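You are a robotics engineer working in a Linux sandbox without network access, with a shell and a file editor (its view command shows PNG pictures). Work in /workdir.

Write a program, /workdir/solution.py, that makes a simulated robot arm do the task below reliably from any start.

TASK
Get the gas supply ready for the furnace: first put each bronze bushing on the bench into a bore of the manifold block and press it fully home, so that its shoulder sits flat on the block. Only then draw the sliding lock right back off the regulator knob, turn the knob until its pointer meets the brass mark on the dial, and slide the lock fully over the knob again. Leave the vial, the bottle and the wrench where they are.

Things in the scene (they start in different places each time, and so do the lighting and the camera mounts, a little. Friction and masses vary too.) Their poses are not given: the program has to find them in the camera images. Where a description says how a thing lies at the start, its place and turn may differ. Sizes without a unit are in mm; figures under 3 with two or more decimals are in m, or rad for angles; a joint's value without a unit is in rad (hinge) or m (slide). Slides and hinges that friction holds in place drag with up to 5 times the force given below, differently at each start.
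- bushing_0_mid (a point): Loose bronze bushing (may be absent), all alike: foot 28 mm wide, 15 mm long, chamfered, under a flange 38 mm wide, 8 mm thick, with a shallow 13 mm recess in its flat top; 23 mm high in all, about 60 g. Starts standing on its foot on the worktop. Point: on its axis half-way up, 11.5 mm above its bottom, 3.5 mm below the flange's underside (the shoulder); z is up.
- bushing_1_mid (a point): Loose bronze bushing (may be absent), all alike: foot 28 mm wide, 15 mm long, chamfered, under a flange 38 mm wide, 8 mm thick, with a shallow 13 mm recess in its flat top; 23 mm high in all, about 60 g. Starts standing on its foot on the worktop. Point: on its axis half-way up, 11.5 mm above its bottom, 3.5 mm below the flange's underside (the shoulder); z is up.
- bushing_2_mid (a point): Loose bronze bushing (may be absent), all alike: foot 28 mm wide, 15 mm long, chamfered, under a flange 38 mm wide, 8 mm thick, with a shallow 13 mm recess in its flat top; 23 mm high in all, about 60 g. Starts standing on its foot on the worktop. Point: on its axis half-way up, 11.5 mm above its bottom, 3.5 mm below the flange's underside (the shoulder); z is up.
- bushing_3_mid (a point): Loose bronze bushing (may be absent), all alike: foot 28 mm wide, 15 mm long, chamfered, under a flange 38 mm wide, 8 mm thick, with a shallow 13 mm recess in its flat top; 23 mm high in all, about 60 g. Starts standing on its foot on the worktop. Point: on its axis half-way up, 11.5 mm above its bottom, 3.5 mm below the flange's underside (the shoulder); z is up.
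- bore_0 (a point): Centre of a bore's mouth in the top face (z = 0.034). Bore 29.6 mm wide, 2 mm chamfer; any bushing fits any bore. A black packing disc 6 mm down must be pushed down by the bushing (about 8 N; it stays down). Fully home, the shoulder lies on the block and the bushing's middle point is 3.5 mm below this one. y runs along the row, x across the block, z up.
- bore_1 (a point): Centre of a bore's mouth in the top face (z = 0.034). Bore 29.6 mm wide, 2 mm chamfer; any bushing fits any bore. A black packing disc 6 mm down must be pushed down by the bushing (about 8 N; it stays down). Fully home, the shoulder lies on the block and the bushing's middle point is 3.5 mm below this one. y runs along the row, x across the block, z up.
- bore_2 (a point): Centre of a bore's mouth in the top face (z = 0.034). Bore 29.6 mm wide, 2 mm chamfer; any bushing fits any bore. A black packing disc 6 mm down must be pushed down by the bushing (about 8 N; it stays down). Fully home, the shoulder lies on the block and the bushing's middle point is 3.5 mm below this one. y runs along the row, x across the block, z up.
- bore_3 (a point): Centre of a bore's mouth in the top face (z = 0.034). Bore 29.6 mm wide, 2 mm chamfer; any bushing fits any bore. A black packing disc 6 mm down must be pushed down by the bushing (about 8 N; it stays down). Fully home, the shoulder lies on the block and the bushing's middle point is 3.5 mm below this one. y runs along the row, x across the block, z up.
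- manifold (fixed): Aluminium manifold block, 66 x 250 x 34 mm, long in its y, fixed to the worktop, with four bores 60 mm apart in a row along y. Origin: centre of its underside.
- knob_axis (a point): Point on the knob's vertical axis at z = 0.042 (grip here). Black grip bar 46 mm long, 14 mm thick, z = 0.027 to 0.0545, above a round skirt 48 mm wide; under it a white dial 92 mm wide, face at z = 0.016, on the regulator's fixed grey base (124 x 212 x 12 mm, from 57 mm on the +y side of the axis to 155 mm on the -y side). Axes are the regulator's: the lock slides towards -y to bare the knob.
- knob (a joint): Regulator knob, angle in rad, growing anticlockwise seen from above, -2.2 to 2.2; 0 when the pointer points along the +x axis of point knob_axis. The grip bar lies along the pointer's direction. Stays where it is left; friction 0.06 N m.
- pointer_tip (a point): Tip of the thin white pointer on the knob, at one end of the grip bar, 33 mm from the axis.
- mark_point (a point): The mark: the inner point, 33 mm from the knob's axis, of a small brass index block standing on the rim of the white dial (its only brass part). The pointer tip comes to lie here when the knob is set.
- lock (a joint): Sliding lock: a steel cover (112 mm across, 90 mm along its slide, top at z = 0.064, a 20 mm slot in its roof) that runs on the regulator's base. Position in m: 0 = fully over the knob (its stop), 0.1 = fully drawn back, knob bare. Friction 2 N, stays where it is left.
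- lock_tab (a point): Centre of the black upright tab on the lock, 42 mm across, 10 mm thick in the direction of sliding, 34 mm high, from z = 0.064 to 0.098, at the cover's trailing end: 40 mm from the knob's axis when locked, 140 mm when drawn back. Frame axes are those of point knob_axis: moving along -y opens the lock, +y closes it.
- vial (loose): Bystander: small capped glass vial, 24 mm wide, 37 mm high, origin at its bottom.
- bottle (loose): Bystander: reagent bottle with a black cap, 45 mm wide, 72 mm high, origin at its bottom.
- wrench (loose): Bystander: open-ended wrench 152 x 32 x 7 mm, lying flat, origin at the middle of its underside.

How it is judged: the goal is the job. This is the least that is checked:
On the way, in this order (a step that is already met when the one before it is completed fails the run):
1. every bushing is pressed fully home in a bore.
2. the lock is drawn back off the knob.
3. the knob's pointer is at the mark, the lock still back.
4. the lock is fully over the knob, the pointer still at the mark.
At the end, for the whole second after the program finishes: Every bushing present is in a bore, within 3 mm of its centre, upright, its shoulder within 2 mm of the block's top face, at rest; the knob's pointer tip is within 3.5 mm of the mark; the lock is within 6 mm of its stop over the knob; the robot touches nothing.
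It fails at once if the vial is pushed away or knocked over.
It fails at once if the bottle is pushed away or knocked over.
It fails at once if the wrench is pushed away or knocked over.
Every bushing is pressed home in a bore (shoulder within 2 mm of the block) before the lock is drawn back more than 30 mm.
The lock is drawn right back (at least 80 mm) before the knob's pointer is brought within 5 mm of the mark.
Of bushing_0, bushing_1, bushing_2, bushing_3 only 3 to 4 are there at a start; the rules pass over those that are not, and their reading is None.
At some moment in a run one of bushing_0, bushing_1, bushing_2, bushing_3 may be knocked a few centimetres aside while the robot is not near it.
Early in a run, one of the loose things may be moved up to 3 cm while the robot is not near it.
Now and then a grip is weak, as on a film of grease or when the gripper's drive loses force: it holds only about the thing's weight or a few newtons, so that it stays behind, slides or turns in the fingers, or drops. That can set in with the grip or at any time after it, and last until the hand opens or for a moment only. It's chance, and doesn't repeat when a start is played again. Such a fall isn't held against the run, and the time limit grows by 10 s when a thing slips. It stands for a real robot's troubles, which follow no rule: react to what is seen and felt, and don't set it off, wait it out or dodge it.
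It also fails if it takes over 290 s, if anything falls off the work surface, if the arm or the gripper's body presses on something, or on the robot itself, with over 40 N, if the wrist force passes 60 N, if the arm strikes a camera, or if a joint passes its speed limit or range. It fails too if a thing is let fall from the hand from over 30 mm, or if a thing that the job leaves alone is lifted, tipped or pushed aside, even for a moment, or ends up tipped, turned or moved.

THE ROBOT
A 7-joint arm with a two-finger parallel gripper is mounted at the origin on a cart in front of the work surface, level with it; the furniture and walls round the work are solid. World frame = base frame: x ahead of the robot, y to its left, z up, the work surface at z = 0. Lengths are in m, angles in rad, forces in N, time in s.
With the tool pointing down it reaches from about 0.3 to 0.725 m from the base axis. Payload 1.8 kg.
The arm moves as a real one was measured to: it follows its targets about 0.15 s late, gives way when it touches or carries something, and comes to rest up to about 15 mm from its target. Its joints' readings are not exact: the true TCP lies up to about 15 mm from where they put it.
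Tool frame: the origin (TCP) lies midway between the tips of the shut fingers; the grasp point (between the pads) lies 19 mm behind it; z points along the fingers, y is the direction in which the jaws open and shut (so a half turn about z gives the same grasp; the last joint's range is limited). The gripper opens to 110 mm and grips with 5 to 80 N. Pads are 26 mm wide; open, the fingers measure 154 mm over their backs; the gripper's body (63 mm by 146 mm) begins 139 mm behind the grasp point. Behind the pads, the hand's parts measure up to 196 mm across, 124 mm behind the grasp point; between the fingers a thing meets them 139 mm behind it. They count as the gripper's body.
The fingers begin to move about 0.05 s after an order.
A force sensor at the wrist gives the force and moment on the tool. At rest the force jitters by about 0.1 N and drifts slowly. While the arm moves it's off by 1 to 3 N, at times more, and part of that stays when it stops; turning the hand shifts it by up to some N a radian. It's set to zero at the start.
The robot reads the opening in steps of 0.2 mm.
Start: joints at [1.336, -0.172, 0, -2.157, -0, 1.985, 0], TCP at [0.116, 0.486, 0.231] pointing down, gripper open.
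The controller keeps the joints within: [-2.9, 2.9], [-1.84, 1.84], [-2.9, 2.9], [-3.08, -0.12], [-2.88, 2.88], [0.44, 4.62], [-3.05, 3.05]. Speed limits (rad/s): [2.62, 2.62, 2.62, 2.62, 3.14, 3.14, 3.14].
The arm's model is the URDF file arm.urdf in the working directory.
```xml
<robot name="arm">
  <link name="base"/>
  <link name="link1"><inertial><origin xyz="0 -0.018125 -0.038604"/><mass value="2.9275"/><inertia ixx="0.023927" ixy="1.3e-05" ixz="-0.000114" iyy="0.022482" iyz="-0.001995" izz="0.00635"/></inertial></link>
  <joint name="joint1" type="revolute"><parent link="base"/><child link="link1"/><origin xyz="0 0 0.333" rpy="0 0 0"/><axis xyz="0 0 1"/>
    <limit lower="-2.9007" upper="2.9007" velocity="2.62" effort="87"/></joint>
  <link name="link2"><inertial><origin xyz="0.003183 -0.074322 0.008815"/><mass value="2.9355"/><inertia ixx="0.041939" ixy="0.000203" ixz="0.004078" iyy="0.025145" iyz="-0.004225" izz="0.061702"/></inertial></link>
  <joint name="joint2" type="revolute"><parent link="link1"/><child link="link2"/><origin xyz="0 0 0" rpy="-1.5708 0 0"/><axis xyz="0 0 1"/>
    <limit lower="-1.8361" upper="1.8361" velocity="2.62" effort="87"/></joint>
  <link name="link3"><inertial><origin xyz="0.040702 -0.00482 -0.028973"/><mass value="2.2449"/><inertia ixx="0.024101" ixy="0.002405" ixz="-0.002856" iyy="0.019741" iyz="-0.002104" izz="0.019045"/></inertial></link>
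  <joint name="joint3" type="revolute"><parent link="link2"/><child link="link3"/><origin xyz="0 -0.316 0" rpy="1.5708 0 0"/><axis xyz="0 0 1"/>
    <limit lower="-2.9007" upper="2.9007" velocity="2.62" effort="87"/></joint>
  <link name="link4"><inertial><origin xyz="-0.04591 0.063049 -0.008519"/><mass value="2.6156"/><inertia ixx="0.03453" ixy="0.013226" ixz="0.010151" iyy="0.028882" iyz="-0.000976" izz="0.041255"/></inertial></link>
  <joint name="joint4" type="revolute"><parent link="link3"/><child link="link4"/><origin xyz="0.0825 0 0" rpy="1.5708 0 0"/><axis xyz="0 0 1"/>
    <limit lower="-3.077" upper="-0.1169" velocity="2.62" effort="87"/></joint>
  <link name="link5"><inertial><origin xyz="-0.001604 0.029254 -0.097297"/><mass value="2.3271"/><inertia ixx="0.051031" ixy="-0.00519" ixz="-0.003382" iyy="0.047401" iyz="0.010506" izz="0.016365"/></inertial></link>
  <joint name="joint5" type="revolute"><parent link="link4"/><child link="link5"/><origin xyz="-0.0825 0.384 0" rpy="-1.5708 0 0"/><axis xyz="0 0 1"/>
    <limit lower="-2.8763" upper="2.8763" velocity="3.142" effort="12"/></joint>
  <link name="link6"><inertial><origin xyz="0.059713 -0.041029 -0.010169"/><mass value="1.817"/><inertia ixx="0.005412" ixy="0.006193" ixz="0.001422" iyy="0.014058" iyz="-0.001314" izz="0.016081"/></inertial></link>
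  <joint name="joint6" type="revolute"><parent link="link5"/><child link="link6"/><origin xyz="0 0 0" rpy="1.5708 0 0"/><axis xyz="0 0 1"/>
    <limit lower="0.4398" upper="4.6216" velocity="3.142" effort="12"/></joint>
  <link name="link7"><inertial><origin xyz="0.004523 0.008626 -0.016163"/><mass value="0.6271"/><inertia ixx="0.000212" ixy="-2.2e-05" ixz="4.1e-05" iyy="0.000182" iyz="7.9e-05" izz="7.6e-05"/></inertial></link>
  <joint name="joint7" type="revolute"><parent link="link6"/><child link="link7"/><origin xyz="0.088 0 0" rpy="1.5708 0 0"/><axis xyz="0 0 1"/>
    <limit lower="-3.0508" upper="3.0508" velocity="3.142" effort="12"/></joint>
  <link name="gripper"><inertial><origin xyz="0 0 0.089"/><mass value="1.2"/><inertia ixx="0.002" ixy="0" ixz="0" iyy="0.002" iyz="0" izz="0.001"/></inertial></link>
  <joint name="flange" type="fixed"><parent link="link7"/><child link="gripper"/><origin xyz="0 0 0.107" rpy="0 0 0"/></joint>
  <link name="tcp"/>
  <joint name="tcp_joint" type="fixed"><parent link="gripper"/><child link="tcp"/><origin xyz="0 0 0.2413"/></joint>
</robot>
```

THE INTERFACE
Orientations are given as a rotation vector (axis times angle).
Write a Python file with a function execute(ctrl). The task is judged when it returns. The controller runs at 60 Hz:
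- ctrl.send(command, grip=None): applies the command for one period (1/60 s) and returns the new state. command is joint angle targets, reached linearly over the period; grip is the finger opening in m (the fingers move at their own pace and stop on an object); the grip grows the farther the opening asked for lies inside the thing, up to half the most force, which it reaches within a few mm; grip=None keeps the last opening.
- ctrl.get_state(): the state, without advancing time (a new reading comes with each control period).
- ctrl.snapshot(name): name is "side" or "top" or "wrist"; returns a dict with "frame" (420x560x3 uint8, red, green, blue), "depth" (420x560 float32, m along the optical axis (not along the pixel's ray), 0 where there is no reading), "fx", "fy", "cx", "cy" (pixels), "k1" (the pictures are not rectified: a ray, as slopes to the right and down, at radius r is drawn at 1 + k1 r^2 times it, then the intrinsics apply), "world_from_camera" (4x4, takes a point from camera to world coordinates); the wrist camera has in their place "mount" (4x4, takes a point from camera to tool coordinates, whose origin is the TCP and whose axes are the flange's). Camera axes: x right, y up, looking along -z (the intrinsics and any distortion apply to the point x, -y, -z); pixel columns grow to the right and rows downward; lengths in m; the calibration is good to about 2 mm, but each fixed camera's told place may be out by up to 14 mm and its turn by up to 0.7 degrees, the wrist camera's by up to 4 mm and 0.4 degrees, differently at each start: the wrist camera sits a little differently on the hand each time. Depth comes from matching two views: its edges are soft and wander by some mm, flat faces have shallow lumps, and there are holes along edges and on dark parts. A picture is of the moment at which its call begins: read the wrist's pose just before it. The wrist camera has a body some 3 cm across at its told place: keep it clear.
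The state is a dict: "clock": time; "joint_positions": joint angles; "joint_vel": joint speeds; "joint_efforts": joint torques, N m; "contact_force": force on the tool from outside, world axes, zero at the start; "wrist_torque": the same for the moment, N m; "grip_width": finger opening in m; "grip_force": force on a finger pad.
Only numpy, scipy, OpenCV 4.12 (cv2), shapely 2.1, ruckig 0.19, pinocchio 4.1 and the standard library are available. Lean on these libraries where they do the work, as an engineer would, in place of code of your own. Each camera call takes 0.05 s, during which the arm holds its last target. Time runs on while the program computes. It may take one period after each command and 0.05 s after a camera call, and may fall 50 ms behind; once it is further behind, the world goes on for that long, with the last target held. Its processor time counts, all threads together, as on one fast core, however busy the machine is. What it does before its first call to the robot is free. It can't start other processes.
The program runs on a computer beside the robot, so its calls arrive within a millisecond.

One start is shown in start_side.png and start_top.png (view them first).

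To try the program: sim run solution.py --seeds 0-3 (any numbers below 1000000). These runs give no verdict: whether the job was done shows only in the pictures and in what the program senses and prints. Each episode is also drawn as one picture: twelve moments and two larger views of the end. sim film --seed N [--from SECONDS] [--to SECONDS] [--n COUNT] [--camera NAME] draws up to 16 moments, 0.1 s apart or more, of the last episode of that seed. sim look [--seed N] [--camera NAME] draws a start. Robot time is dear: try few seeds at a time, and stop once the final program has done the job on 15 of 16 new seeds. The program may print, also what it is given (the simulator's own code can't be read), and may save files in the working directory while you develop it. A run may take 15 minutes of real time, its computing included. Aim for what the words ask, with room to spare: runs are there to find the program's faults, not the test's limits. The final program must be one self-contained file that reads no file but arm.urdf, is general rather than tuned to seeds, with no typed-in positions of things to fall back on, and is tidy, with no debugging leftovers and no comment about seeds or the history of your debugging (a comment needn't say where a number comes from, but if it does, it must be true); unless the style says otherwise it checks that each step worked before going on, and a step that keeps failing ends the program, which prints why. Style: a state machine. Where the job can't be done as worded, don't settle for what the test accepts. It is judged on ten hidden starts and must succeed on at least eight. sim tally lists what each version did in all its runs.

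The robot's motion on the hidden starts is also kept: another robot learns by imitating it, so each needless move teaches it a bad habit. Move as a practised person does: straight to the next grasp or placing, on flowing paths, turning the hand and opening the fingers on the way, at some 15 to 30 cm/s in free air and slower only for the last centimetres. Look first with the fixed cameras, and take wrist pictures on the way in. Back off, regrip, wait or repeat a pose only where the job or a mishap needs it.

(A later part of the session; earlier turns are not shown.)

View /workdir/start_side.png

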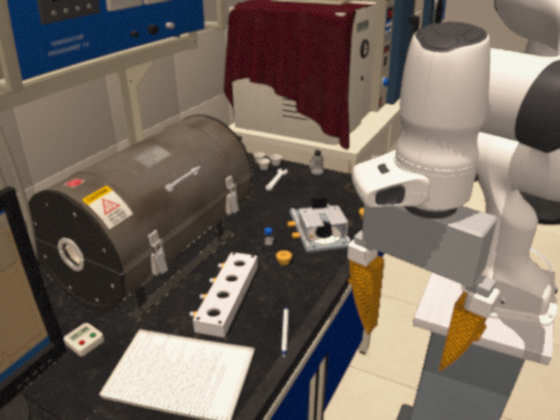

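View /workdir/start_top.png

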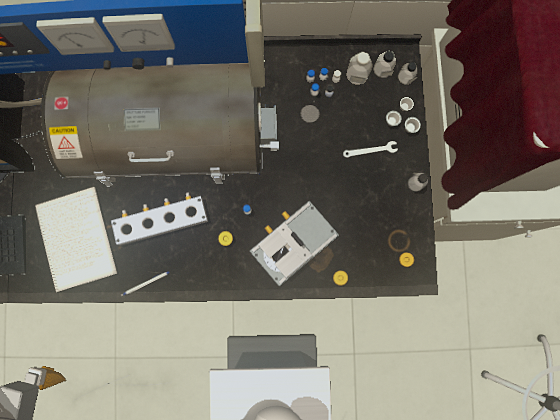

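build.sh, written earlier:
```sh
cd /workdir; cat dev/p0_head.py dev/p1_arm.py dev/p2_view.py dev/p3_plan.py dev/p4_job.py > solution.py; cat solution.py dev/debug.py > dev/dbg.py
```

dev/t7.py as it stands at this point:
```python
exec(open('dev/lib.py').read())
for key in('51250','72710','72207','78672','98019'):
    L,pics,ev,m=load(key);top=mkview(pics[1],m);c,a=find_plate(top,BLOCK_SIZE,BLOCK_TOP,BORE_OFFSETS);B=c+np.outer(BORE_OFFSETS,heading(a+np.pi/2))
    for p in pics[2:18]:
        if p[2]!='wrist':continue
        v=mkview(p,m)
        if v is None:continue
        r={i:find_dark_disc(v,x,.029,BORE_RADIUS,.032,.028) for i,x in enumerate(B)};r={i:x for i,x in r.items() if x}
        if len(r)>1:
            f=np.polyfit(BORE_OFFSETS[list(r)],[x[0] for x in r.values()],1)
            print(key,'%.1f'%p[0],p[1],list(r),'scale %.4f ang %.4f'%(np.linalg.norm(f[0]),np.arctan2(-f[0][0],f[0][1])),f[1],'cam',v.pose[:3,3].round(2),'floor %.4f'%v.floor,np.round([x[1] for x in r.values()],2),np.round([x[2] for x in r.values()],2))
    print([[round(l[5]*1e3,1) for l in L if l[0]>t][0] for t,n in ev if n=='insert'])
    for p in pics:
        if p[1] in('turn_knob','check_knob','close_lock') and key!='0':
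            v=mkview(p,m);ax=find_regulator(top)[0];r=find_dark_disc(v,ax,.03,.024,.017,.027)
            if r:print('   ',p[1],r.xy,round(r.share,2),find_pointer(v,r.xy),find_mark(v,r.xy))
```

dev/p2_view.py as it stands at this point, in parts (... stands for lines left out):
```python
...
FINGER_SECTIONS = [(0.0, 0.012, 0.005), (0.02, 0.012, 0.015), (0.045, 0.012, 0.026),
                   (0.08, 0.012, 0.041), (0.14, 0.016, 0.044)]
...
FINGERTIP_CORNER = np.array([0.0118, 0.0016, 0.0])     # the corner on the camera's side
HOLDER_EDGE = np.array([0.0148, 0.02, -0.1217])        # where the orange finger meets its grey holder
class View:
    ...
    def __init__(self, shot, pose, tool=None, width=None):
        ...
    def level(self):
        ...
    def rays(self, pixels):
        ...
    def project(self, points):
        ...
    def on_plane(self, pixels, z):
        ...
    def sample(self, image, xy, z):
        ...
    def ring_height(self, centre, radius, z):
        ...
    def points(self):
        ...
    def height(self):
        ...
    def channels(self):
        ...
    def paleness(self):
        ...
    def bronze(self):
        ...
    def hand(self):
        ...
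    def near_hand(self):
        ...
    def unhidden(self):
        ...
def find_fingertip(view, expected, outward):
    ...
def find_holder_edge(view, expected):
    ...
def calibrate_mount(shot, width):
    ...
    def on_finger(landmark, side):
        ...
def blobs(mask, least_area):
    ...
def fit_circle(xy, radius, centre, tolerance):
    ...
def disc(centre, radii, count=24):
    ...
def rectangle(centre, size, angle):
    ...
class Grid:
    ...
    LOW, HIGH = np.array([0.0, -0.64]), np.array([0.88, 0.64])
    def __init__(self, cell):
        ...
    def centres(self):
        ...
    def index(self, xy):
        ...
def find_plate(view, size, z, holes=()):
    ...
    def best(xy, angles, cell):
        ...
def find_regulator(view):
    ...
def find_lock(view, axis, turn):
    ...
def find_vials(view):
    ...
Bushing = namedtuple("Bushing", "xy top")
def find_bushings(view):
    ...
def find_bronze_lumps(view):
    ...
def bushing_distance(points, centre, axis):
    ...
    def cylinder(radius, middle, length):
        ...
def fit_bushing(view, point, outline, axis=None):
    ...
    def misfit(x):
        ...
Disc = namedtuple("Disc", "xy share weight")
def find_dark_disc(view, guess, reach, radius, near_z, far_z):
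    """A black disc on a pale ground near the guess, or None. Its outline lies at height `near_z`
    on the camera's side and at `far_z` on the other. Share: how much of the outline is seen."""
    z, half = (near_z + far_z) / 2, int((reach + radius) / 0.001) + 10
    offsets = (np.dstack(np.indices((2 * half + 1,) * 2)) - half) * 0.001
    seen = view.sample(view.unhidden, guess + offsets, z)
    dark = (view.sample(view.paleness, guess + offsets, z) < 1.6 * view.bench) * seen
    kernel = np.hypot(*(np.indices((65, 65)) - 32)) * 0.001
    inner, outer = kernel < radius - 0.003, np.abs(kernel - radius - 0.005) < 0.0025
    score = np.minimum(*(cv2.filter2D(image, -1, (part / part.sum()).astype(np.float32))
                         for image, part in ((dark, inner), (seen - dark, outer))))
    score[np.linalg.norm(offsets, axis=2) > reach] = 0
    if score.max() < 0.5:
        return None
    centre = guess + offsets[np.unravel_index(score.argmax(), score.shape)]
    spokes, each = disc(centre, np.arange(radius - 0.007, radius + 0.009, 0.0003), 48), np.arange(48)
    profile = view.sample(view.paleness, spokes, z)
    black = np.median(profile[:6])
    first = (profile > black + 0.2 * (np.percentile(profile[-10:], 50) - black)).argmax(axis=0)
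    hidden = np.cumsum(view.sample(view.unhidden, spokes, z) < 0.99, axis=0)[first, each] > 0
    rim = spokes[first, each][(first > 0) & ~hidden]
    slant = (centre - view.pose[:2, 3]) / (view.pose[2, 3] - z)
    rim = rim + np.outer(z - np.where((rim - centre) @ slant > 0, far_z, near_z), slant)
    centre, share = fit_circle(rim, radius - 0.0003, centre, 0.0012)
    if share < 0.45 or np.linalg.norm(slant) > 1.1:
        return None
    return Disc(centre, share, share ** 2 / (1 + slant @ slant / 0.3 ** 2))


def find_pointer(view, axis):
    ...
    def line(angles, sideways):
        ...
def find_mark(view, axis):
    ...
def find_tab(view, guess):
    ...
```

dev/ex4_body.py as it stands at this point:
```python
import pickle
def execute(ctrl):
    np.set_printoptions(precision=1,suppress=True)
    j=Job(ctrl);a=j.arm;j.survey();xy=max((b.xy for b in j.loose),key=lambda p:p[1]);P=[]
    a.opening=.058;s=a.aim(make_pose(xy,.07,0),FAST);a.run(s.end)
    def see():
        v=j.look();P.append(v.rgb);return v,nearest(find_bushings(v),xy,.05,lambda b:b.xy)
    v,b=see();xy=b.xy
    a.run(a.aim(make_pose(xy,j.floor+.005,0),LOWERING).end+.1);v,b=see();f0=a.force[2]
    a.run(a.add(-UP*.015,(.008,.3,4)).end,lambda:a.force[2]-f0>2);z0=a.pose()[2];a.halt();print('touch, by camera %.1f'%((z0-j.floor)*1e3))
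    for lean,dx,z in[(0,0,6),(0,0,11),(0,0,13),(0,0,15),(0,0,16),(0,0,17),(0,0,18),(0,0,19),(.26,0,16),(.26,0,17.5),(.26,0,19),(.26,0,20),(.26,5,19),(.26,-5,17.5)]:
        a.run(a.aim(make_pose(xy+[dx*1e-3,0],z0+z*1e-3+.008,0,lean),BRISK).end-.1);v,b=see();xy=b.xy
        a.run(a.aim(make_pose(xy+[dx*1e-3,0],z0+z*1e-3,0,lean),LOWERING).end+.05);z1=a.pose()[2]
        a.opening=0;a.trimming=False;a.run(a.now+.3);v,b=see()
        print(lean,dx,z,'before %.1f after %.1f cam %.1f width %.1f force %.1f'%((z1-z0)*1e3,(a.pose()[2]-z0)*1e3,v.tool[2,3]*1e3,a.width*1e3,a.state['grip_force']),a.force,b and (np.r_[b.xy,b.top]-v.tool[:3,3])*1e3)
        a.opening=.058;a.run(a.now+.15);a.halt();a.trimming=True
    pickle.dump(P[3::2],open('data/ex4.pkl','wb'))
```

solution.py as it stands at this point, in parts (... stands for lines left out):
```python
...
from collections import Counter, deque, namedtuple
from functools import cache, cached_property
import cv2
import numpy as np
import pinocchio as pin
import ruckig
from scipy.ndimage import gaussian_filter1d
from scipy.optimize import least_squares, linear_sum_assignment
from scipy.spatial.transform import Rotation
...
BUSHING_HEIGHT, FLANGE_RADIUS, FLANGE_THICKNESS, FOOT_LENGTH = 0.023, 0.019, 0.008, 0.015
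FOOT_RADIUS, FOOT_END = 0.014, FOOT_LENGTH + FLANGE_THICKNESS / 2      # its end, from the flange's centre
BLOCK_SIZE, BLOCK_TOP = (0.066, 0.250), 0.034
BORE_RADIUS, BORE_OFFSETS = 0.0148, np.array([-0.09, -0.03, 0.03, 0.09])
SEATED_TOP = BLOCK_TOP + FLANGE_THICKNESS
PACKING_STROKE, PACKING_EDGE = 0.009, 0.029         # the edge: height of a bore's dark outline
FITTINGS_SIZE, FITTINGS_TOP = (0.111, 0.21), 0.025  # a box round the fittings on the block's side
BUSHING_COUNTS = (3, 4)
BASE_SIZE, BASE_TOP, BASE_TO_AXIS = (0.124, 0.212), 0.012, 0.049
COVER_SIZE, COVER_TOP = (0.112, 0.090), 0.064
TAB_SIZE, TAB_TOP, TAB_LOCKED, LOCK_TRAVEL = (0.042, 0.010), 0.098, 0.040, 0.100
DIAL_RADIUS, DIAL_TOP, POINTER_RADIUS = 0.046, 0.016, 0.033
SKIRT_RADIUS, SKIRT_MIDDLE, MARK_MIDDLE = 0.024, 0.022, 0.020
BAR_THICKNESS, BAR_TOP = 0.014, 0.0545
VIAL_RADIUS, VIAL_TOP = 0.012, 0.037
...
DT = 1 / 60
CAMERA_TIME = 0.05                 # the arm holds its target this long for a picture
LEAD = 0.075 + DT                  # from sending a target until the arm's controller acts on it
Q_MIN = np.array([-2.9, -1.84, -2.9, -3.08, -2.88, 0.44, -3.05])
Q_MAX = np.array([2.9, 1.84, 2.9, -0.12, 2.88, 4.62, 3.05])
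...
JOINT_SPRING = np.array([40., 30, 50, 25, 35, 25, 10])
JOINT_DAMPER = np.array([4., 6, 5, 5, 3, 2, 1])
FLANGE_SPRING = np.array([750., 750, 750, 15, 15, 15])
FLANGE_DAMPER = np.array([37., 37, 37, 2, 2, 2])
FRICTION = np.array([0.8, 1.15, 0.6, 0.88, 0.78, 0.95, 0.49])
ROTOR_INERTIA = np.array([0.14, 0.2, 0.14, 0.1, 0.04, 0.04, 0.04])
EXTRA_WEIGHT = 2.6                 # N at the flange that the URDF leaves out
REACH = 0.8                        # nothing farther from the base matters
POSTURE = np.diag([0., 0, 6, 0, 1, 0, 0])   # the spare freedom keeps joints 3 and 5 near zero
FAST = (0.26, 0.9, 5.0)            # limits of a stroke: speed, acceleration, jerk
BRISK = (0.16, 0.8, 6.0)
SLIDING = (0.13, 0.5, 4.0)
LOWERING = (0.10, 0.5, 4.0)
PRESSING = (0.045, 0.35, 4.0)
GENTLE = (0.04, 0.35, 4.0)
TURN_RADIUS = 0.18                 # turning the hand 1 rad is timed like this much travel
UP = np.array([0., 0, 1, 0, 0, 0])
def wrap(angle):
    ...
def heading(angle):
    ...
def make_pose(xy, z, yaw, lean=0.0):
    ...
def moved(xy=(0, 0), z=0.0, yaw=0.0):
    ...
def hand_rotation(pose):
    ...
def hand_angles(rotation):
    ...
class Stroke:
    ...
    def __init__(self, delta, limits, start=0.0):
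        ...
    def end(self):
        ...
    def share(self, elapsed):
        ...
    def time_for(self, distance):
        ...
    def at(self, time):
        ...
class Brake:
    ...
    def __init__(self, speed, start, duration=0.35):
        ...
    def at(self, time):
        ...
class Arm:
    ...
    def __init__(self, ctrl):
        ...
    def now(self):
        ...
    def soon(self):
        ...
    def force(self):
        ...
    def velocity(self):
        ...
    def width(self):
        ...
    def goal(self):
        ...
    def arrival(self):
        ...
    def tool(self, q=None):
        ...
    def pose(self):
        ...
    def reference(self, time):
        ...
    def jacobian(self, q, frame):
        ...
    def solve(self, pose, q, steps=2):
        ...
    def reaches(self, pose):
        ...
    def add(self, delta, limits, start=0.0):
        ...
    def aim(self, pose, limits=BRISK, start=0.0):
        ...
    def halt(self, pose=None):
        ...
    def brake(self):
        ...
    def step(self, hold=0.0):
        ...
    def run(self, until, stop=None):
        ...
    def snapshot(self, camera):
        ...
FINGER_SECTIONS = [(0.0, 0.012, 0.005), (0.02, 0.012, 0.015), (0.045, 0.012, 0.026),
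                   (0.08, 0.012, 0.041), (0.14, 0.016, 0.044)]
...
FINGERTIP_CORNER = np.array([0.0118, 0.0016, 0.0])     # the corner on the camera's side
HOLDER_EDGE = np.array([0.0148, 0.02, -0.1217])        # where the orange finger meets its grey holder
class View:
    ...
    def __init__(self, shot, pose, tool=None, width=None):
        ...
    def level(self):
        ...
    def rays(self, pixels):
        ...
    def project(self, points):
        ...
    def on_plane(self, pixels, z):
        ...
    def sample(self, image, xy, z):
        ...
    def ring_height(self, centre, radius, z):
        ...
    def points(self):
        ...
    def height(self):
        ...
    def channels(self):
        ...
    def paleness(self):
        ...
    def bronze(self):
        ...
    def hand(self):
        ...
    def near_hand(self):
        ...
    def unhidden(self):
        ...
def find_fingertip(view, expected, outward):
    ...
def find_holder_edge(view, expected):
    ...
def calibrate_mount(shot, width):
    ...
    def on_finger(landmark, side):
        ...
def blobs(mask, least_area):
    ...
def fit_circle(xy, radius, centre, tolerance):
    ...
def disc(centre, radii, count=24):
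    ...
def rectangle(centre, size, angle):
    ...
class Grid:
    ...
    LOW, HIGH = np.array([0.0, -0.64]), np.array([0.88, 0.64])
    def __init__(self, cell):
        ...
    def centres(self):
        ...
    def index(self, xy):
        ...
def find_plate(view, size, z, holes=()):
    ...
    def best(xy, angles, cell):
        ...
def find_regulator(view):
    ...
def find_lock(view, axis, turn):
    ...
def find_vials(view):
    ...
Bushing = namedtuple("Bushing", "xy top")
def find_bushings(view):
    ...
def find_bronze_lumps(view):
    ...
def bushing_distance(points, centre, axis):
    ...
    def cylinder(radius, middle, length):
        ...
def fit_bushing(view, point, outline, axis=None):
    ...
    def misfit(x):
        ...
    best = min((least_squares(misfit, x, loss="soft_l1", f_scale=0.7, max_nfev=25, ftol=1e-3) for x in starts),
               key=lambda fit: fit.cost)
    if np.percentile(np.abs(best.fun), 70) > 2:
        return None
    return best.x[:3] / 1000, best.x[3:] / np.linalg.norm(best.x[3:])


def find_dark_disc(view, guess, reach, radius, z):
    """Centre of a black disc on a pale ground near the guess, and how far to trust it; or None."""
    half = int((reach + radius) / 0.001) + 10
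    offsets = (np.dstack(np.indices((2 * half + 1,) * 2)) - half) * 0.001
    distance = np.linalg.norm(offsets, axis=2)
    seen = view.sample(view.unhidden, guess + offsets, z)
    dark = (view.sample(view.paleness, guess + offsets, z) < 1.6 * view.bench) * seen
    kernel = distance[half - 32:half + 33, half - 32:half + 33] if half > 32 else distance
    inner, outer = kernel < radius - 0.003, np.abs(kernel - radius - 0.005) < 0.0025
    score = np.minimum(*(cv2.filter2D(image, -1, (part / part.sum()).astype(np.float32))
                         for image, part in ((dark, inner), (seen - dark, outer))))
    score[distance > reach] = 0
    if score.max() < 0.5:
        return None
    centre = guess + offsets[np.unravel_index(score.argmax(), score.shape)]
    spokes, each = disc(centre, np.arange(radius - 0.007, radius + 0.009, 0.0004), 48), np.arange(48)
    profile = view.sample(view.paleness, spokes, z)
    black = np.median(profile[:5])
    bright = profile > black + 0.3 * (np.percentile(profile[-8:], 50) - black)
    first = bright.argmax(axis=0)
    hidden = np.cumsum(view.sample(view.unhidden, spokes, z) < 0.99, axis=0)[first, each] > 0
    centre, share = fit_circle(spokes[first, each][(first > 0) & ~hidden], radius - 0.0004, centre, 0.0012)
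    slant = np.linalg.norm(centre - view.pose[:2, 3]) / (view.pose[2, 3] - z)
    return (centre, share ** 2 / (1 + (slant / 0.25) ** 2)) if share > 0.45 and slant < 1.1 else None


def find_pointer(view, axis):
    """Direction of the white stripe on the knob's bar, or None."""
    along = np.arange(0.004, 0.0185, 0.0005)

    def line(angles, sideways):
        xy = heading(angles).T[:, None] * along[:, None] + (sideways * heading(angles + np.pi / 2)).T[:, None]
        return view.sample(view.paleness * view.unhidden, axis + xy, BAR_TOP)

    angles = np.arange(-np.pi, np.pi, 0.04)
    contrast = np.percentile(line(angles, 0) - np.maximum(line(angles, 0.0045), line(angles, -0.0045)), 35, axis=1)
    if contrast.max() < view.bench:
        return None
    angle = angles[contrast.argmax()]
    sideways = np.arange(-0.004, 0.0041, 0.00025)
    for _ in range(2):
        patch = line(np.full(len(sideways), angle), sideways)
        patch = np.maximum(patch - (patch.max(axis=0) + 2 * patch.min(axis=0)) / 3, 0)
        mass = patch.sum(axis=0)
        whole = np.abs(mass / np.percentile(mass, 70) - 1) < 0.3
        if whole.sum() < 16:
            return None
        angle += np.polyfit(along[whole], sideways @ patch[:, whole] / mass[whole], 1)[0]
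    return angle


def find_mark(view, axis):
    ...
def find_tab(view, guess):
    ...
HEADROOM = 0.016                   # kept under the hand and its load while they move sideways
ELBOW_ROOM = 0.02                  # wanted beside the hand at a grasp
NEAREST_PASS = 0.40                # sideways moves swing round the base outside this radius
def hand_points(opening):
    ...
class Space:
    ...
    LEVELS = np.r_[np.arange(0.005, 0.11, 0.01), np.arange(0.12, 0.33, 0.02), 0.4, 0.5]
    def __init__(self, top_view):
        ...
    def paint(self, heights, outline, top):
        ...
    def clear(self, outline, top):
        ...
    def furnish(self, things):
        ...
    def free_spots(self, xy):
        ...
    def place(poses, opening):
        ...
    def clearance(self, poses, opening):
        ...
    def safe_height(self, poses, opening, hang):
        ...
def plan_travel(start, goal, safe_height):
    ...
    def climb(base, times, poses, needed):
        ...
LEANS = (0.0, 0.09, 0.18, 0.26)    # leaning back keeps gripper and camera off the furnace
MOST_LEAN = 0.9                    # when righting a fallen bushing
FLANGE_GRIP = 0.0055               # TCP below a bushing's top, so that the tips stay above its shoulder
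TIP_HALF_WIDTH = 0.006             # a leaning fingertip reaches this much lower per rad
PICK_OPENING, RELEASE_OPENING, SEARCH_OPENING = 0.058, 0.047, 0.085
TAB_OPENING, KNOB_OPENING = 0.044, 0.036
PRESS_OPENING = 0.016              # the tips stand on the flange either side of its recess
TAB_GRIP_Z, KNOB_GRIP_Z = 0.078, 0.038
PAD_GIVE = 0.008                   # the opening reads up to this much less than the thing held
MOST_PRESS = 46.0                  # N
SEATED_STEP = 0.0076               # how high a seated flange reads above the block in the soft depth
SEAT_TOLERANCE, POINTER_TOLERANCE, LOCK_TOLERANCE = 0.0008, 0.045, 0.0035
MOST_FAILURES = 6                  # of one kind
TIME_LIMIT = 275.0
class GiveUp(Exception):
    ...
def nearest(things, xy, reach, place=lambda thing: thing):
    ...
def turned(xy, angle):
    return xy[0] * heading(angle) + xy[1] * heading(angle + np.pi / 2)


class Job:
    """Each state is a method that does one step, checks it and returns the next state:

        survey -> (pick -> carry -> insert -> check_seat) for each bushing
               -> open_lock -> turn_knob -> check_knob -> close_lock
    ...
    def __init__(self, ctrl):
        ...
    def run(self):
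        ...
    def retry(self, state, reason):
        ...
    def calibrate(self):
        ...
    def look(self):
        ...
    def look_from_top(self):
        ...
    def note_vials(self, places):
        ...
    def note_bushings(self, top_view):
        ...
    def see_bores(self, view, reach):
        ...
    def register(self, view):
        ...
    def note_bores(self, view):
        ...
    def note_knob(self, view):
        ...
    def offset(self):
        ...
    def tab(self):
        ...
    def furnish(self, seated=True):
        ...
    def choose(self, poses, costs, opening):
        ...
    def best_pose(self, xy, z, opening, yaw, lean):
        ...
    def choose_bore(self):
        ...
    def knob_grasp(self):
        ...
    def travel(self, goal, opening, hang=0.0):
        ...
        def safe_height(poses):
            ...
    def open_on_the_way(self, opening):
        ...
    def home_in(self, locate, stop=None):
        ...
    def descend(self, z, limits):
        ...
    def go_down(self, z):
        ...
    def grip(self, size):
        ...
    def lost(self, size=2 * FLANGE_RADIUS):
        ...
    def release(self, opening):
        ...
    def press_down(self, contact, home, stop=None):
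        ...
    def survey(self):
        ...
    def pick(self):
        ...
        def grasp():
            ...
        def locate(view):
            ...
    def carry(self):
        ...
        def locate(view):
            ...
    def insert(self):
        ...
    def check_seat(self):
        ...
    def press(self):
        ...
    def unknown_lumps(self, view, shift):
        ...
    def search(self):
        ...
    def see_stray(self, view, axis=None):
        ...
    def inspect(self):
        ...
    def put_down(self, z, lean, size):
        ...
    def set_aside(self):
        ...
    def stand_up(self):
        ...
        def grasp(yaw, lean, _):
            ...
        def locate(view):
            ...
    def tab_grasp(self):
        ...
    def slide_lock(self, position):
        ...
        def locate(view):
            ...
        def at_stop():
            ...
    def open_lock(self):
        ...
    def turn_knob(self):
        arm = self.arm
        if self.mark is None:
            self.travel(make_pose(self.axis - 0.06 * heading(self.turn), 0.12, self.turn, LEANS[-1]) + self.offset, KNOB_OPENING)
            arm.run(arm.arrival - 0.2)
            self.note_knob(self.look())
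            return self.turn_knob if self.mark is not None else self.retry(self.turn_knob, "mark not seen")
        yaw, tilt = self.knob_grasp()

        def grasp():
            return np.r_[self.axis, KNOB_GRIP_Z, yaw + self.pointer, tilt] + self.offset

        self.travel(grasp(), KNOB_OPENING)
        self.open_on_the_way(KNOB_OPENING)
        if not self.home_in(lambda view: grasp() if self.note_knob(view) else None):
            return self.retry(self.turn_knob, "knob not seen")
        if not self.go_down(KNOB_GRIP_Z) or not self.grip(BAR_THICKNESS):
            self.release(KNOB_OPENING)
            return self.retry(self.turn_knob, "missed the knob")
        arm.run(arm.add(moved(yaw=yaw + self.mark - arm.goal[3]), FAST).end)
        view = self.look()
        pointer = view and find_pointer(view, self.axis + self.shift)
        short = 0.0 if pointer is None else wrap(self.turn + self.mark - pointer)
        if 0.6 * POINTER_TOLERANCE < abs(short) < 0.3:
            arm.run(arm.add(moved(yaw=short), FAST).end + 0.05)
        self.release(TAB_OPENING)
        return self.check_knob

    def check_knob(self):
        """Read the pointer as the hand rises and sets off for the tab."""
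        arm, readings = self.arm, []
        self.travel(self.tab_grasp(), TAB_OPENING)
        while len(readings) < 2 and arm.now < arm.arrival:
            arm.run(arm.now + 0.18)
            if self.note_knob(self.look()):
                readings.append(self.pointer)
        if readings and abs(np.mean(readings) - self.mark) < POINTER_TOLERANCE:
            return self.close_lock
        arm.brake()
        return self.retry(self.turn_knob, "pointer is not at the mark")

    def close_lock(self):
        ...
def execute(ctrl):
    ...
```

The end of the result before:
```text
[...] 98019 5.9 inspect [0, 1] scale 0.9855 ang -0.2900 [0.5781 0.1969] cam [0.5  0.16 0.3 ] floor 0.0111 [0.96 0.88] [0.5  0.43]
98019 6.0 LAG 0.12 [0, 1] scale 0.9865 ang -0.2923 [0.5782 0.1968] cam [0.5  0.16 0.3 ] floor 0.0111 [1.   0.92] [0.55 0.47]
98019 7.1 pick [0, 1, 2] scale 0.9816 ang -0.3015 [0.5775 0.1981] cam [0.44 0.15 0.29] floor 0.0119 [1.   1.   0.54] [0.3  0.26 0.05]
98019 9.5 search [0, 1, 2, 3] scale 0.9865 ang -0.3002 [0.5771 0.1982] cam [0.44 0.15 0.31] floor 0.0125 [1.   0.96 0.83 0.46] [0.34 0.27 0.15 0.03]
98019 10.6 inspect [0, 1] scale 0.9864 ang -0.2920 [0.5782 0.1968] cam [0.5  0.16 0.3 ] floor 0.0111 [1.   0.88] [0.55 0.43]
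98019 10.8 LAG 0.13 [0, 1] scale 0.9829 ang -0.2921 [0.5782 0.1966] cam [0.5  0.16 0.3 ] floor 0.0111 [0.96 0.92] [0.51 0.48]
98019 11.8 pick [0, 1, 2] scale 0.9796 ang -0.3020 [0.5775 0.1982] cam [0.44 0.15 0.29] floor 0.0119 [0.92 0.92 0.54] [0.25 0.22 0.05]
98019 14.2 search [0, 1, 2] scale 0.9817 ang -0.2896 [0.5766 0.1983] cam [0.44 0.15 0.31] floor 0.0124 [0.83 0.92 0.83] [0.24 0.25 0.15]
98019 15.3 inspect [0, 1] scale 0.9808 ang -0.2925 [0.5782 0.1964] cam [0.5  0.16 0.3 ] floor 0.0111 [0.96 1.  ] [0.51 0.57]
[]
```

```bash
cd /workdir; cat > dev/t7.py <<'E'
exec(open('dev/lib.py').read())
D={}
for key in('51250','72710','72207','78672','98019'):
    L,pics,ev,m=load(key);top=mkview(pics[1],m);c,a=find_plate(top,BLOCK_SIZE,BLOCK_TOP,BORE_OFFSETS);B=c+np.outer(BORE_OFFSETS,heading(a+np.pi/2))
    D[key]=B,find_regulator(top)[0],[v for v in (mkview(p,m) for p in pics[2:18] if p[2]=='wrist') if v],[mkview(p,m) for p in pics if p[1] in('turn_knob','check_knob','close_lock')]
src=open('dev/p2_view.py').read();src=src[src.index('def find_dark_disc'):src.index('def find_pointer')]
for th in(.2,.3,.45):
  exec(src.replace('black + 0.2 *','black + %f *'%th))
  for nz,fz in((.032,.028),(.032,.030),(.031,.031),(.03,.03),(.033,.029)):
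    o=[]
    for key,(B,ax,V,K) in D.items():
        S=[];sh=[]
        for v in V:
            r={i:find_dark_disc(v,x,.025,BORE_RADIUS,nz,fz) for i,x in enumerate(B)};r={i:x for i,x in r.items() if x};sh+=[x.share for x in r.values()]
            if len(r)>1:S.append(np.linalg.norm(np.polyfit(BORE_OFFSETS[list(r)],[x[0] for x in r.values()],1)[0]))
        o.append('%.3f+-%.3f n%d %.2f'%(np.median(S),np.std(S),len(sh),np.mean(sh)))
    print(th,nz,fz,' | '.join(o))
  for nz,fz,R in((.017,.027,.024),(.022,.022,.024),(.019,.025,.024),(.017,.022,.024),(.019,.025,.0235),(.019,.025,.0245)):
    o=[]
    for key,(B,ax,V,K) in D.items():
        r=[(v,find_dark_disc(v,ax,.025,R,nz,fz)) for v in K];r=[x for x in r if x[1]]
        if r:o.append('n%d %.2f mk %.3f'%(len(r),np.mean([x.share for v,x in r]),np.nanstd(np.array([find_mark(v,x.xy) for v,x in r],float))))
    print('   knob',nz,fz,R,' | '.join(o))
E
python3 dev/t7.py
python3 - <<'E'
s=open('dev/ex4_body.py').read()
s=s.replace("[(0,0,6),(0,0,11),(0,0,13),(0,0,15),(0,0,16),(0,0,17),(0,0,18),(0,0,19),(.26,0,16),(.26,0,17.5),(.26,0,19),(.26,0,20),(.26,5,19),(.26,-5,17.5)]","[(0,0,16),(0,0,17),(0,0,18),(0,0,19),(.26,0,18),(.26,0,19),(.26,0,20),(.26,0,21)]")
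s=s.replace("a.opening=0;a.trimming=False;a.run(a.now+.3)","a.trimming=False;a.opening=.036;a.run(a.now+.1)\n        for w in np.linspace(.036,.024,10):a.opening=w;a.step()\n        a.opening=0.02;a.run(a.now+.15)").replace("xy=b.xy\n        a.run","xy=b.xy if b else xy\n        a.run").replace("    pickle.dump","    #")
open('dev/ex4_body.py','w').write(s)
E
sh dev/build.sh; cat solution.py dev/ex4_body.py > dev/ex4.py; sim run dev/ex4.py --seeds 28-28
```

```text
0.2 0.032 0.028 1.010+-0.003 n24 0.94 | 0.998+-0.002 n31 0.92 | 1.004+-0.002 n16 0.94 | 0.987+-0.027 n21 0.55 | 0.983+-0.007 n31 0.86
0.2 0.032 0.03 0.997+-0.013 n23 0.71 | 0.999+-0.003 n31 0.86 | 1.006+-0.003 n16 0.79 | 0.971+-0.005 n8 0.51 | 0.993+-0.012 n27 0.58
0.2 0.031 0.031 0.979+-0.028 n19 0.55 | 1.006+-0.005 n31 0.79 | 1.008+-0.003 n15 0.68 | 0.961+-0.005 n9 0.48 | 0.997+-0.014 n17 0.50
0.2 0.03 0.03 0.991+-0.023 n21 0.60 | 1.008+-0.004 n31 0.80 | 1.010+-0.003 n16 0.70 | 0.972+-0.014 n11 0.48 | 0.975+-0.018 n18 0.50
0.2 0.033 0.029 1.005+-0.003 n24 0.94 | 0.996+-0.002 n31 0.91 | 1.000+-0.002 n16 0.93 | 0.985+-0.008 n16 0.53 | 0.984+-0.008 n30 0.85
   knob 0.017 0.027 0.024 n7 0.63 mk 0.012 | n5 0.61 mk 0.012 | n5 0.57 mk 0.011
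   knob 0.022 0.022 0.024 n7 0.81 mk 0.009 | n5 0.82 mk 0.003 | n5 0.72 mk 0.009
   knob 0.019 0.025 0.024 n7 0.79 mk 0.003 | n5 0.79 mk 0.005 | n5 0.65 mk 0.007
   knob 0.017 0.022 0.024 n7 0.82 mk 0.005 | n5 0.81 mk 0.009 | n5 0.73 mk 0.008
   knob 0.019 0.025 0.0235 n7 0.82 mk 0.006 | n6 0.77 mk 0.002 | n5 0.72 mk 0.004
   knob 0.019 0.025 0.0245 n7 0.61 mk 0.012 | n4 0.54 mk 0.013 | n5 0.53 mk 0.017
0.3 0.032 0.028 1.010+-0.003 n27 0.85 | 0.999+-0.004 n31 0.87 | 1.007+-0.004 n17 0.91 | 0.980+-0.005 n28 0.75 | 0.987+-0.002 n32 0.92
0.3 0.032 0.03 1.011+-0.008 n27 0.86 | 0.999+-0.001 n32 0.93 | 1.006+-0.001 n17 0.95 | 0.987+-0.004 n21 0.69 | 0.985+-0.002 n30 0.96
0.3 0.031 0.031 1.015+-0.019 n26 0.79 | 0.999+-0.001 n31 0.94 | 1.006+-0.002 n16 0.98 | 0.991+-0.006 n17 0.59 | 0.987+-0.005 n30 0.91
0.3 0.03 0.03 1.021+-0.027 n26 0.80 | 1.002+-0.001 n31 0.94 | 1.010+-0.001 n16 0.97 | 0.989+-0.004 n19 0.59 | 0.991+-0.005 n31 0.90
0.3 0.033 0.029 1.006+-0.003 n26 0.87 | 0.996+-0.003 n31 0.89 | 1.005+-0.005 n17 0.93 | 0.977+-0.004 n26 0.75 | 0.984+-0.002 n30 0.95
   knob 0.017 0.027 0.024 n7 0.79 mk 0.007 | n6 0.62 mk 0.012 | n5 0.62 mk 0.008
   knob 0.022 0.022 0.024 n7 0.78 mk 0.011 | n6 0.78 mk 0.002 | n5 0.77 mk 0.010
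   knob 0.019 0.025 0.024 n7 0.83 mk 0.004 | n6 0.77 mk 0.002 | n5 0.76 mk 0.005
   knob 0.017 0.022 0.024 n7 0.82 mk 0.006 | n6 0.79 mk 0.011 | n5 0.77 mk 0.006
   knob 0.019 0.025 0.0235 n7 0.81 mk 0.004 | n6 0.83 mk 0.001 | n5 0.77 mk 0.005
   knob 0.019 0.025 0.0245 n7 0.77 mk 0.007 | n4 0.67 mk 0.013 | n5 0.61 mk 0.013
0.45 0.032 0.028 1.010+-0.002 n27 0.71 | 0.996+-0.006 n32 0.71 | 1.003+-0.004 n17 0.78 | 0.983+-0.002 n29 0.82 | 0.987+-0.001 n32 0.85
0.45 0.032 0.03 1.012+-0.003 n27 0.88 | 1.000+-0.001 n32 0.92 | 1.006+-0.004 n18 0.93 | 0.983+-0.002 n29 0.78 | 0.986+-0.001 n33 0.91
0.45 0.031 0.031 1.014+-0.003 n27 0.91 | 1.000+-0.001 n32 0.93 | 1.007+-0.001 n18 0.92 | 0.986+-0.005 n27 0.77 | 0.988+-0.001 n33 0.90
0.45 0.03 0.03 1.018+-0.003 n26 0.92 | 1.004+-0.001 n31 0.94 | 1.010+-0.001 n16 0.98 | 0.989+-0.004 n27 0.78 | 0.991+-0.001 n33 0.91
0.45 0.033 0.029 1.007+-0.002 n27 0.72 | 0.992+-0.005 n31 0.73 | 0.999+-0.003 n17 0.79 | 0.981+-0.002 n28 0.81 | 0.983+-0.001 n33 0.86
   knob 0.017 0.027 0.024 n7 0.83 mk 0.002 | n6 0.81 mk 0.002 | n5 0.75 mk 0.003
   knob 0.022 0.022 0.024 n7 0.67 mk 0.016 | n6 0.75 mk 0.007 | n5 0.71 mk 0.017
   knob 0.019 0.025 0.024 n7 0.82 mk 0.003 | n6 0.81 mk 0.002 | n5 0.74 mk 0.005
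   knob 0.017 0.022 0.024 n7 0.79 mk 0.006 | n6 0.81 mk 0.009 | n5 0.75 mk 0.006
   knob 0.019 0.025 0.0235 n7 0.77 mk 0.004 | n6 0.83 mk 0.002 | n5 0.77 mk 0.006
   knob 0.019 0.025 0.0245 n7 0.82 mk 0.004 | n6 0.81 mk 0.007 | n5 0.73 mk 0.008
seed 28: ran (20.37 s, 0.23 s of it while the program computed)
  peaks (forces smoothed over 0.04 s; joint_speed as a share of its limit): {'wrist_N': 2.39, 'joint_speed': 0.24}
  printed:
    touch, by camera -1.8
    0 0 16 before 15.9 after 15.9 cam 14.0 width 33.5 force 40.0 [-0.2 -0.1  0.1] [-0.2  0.3  8.4]
    0 0 17 before 17.0 after 17.0 cam 15.2 width 33.2 force 40.0 [-0.3  0.1 -0.2] [-0.5  0.4  7.2]
    0 0 18 before 18.1 after 18.1 cam 16.2 width 32.8 force 40.0 [-0.2 -0.  -0.1] [-0.5  0.4  6.3]
    0 0 19 before 19.1 after 19.1 cam 17.2 width 32.3 force 40.0 [-0.1 -0.1 -0. ] [-0.6  0.3  5.2]
    0.26 0 18 before 17.4 after 17.4 cam 14.8 width 33.3 force 40.0 [-0.4 -0.   0.2] [0.5 0.3 7.6]
    0.26 0 19 before 18.6 after 18.6 cam 16.0 width 32.8 force 40.0 [-0.3 -0.   0. ] [0.3 0.3 6.3]
    0.26 0 20 before 19.5 after 19.5 cam 16.9 width 32.5 force 40.0 [-0.3 -0.1  0. ] [0.6 0.2 5.6]
    0.26 0 21 before 20.6 after 20.6 cam 18.0 width 20.9 force 0.0 [-0.3 -0.1 -0.1] [25.7 -2.6  4.3]
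seed 28 drawn, picture: /workdir/pics/film_51_28.png
1 run
```

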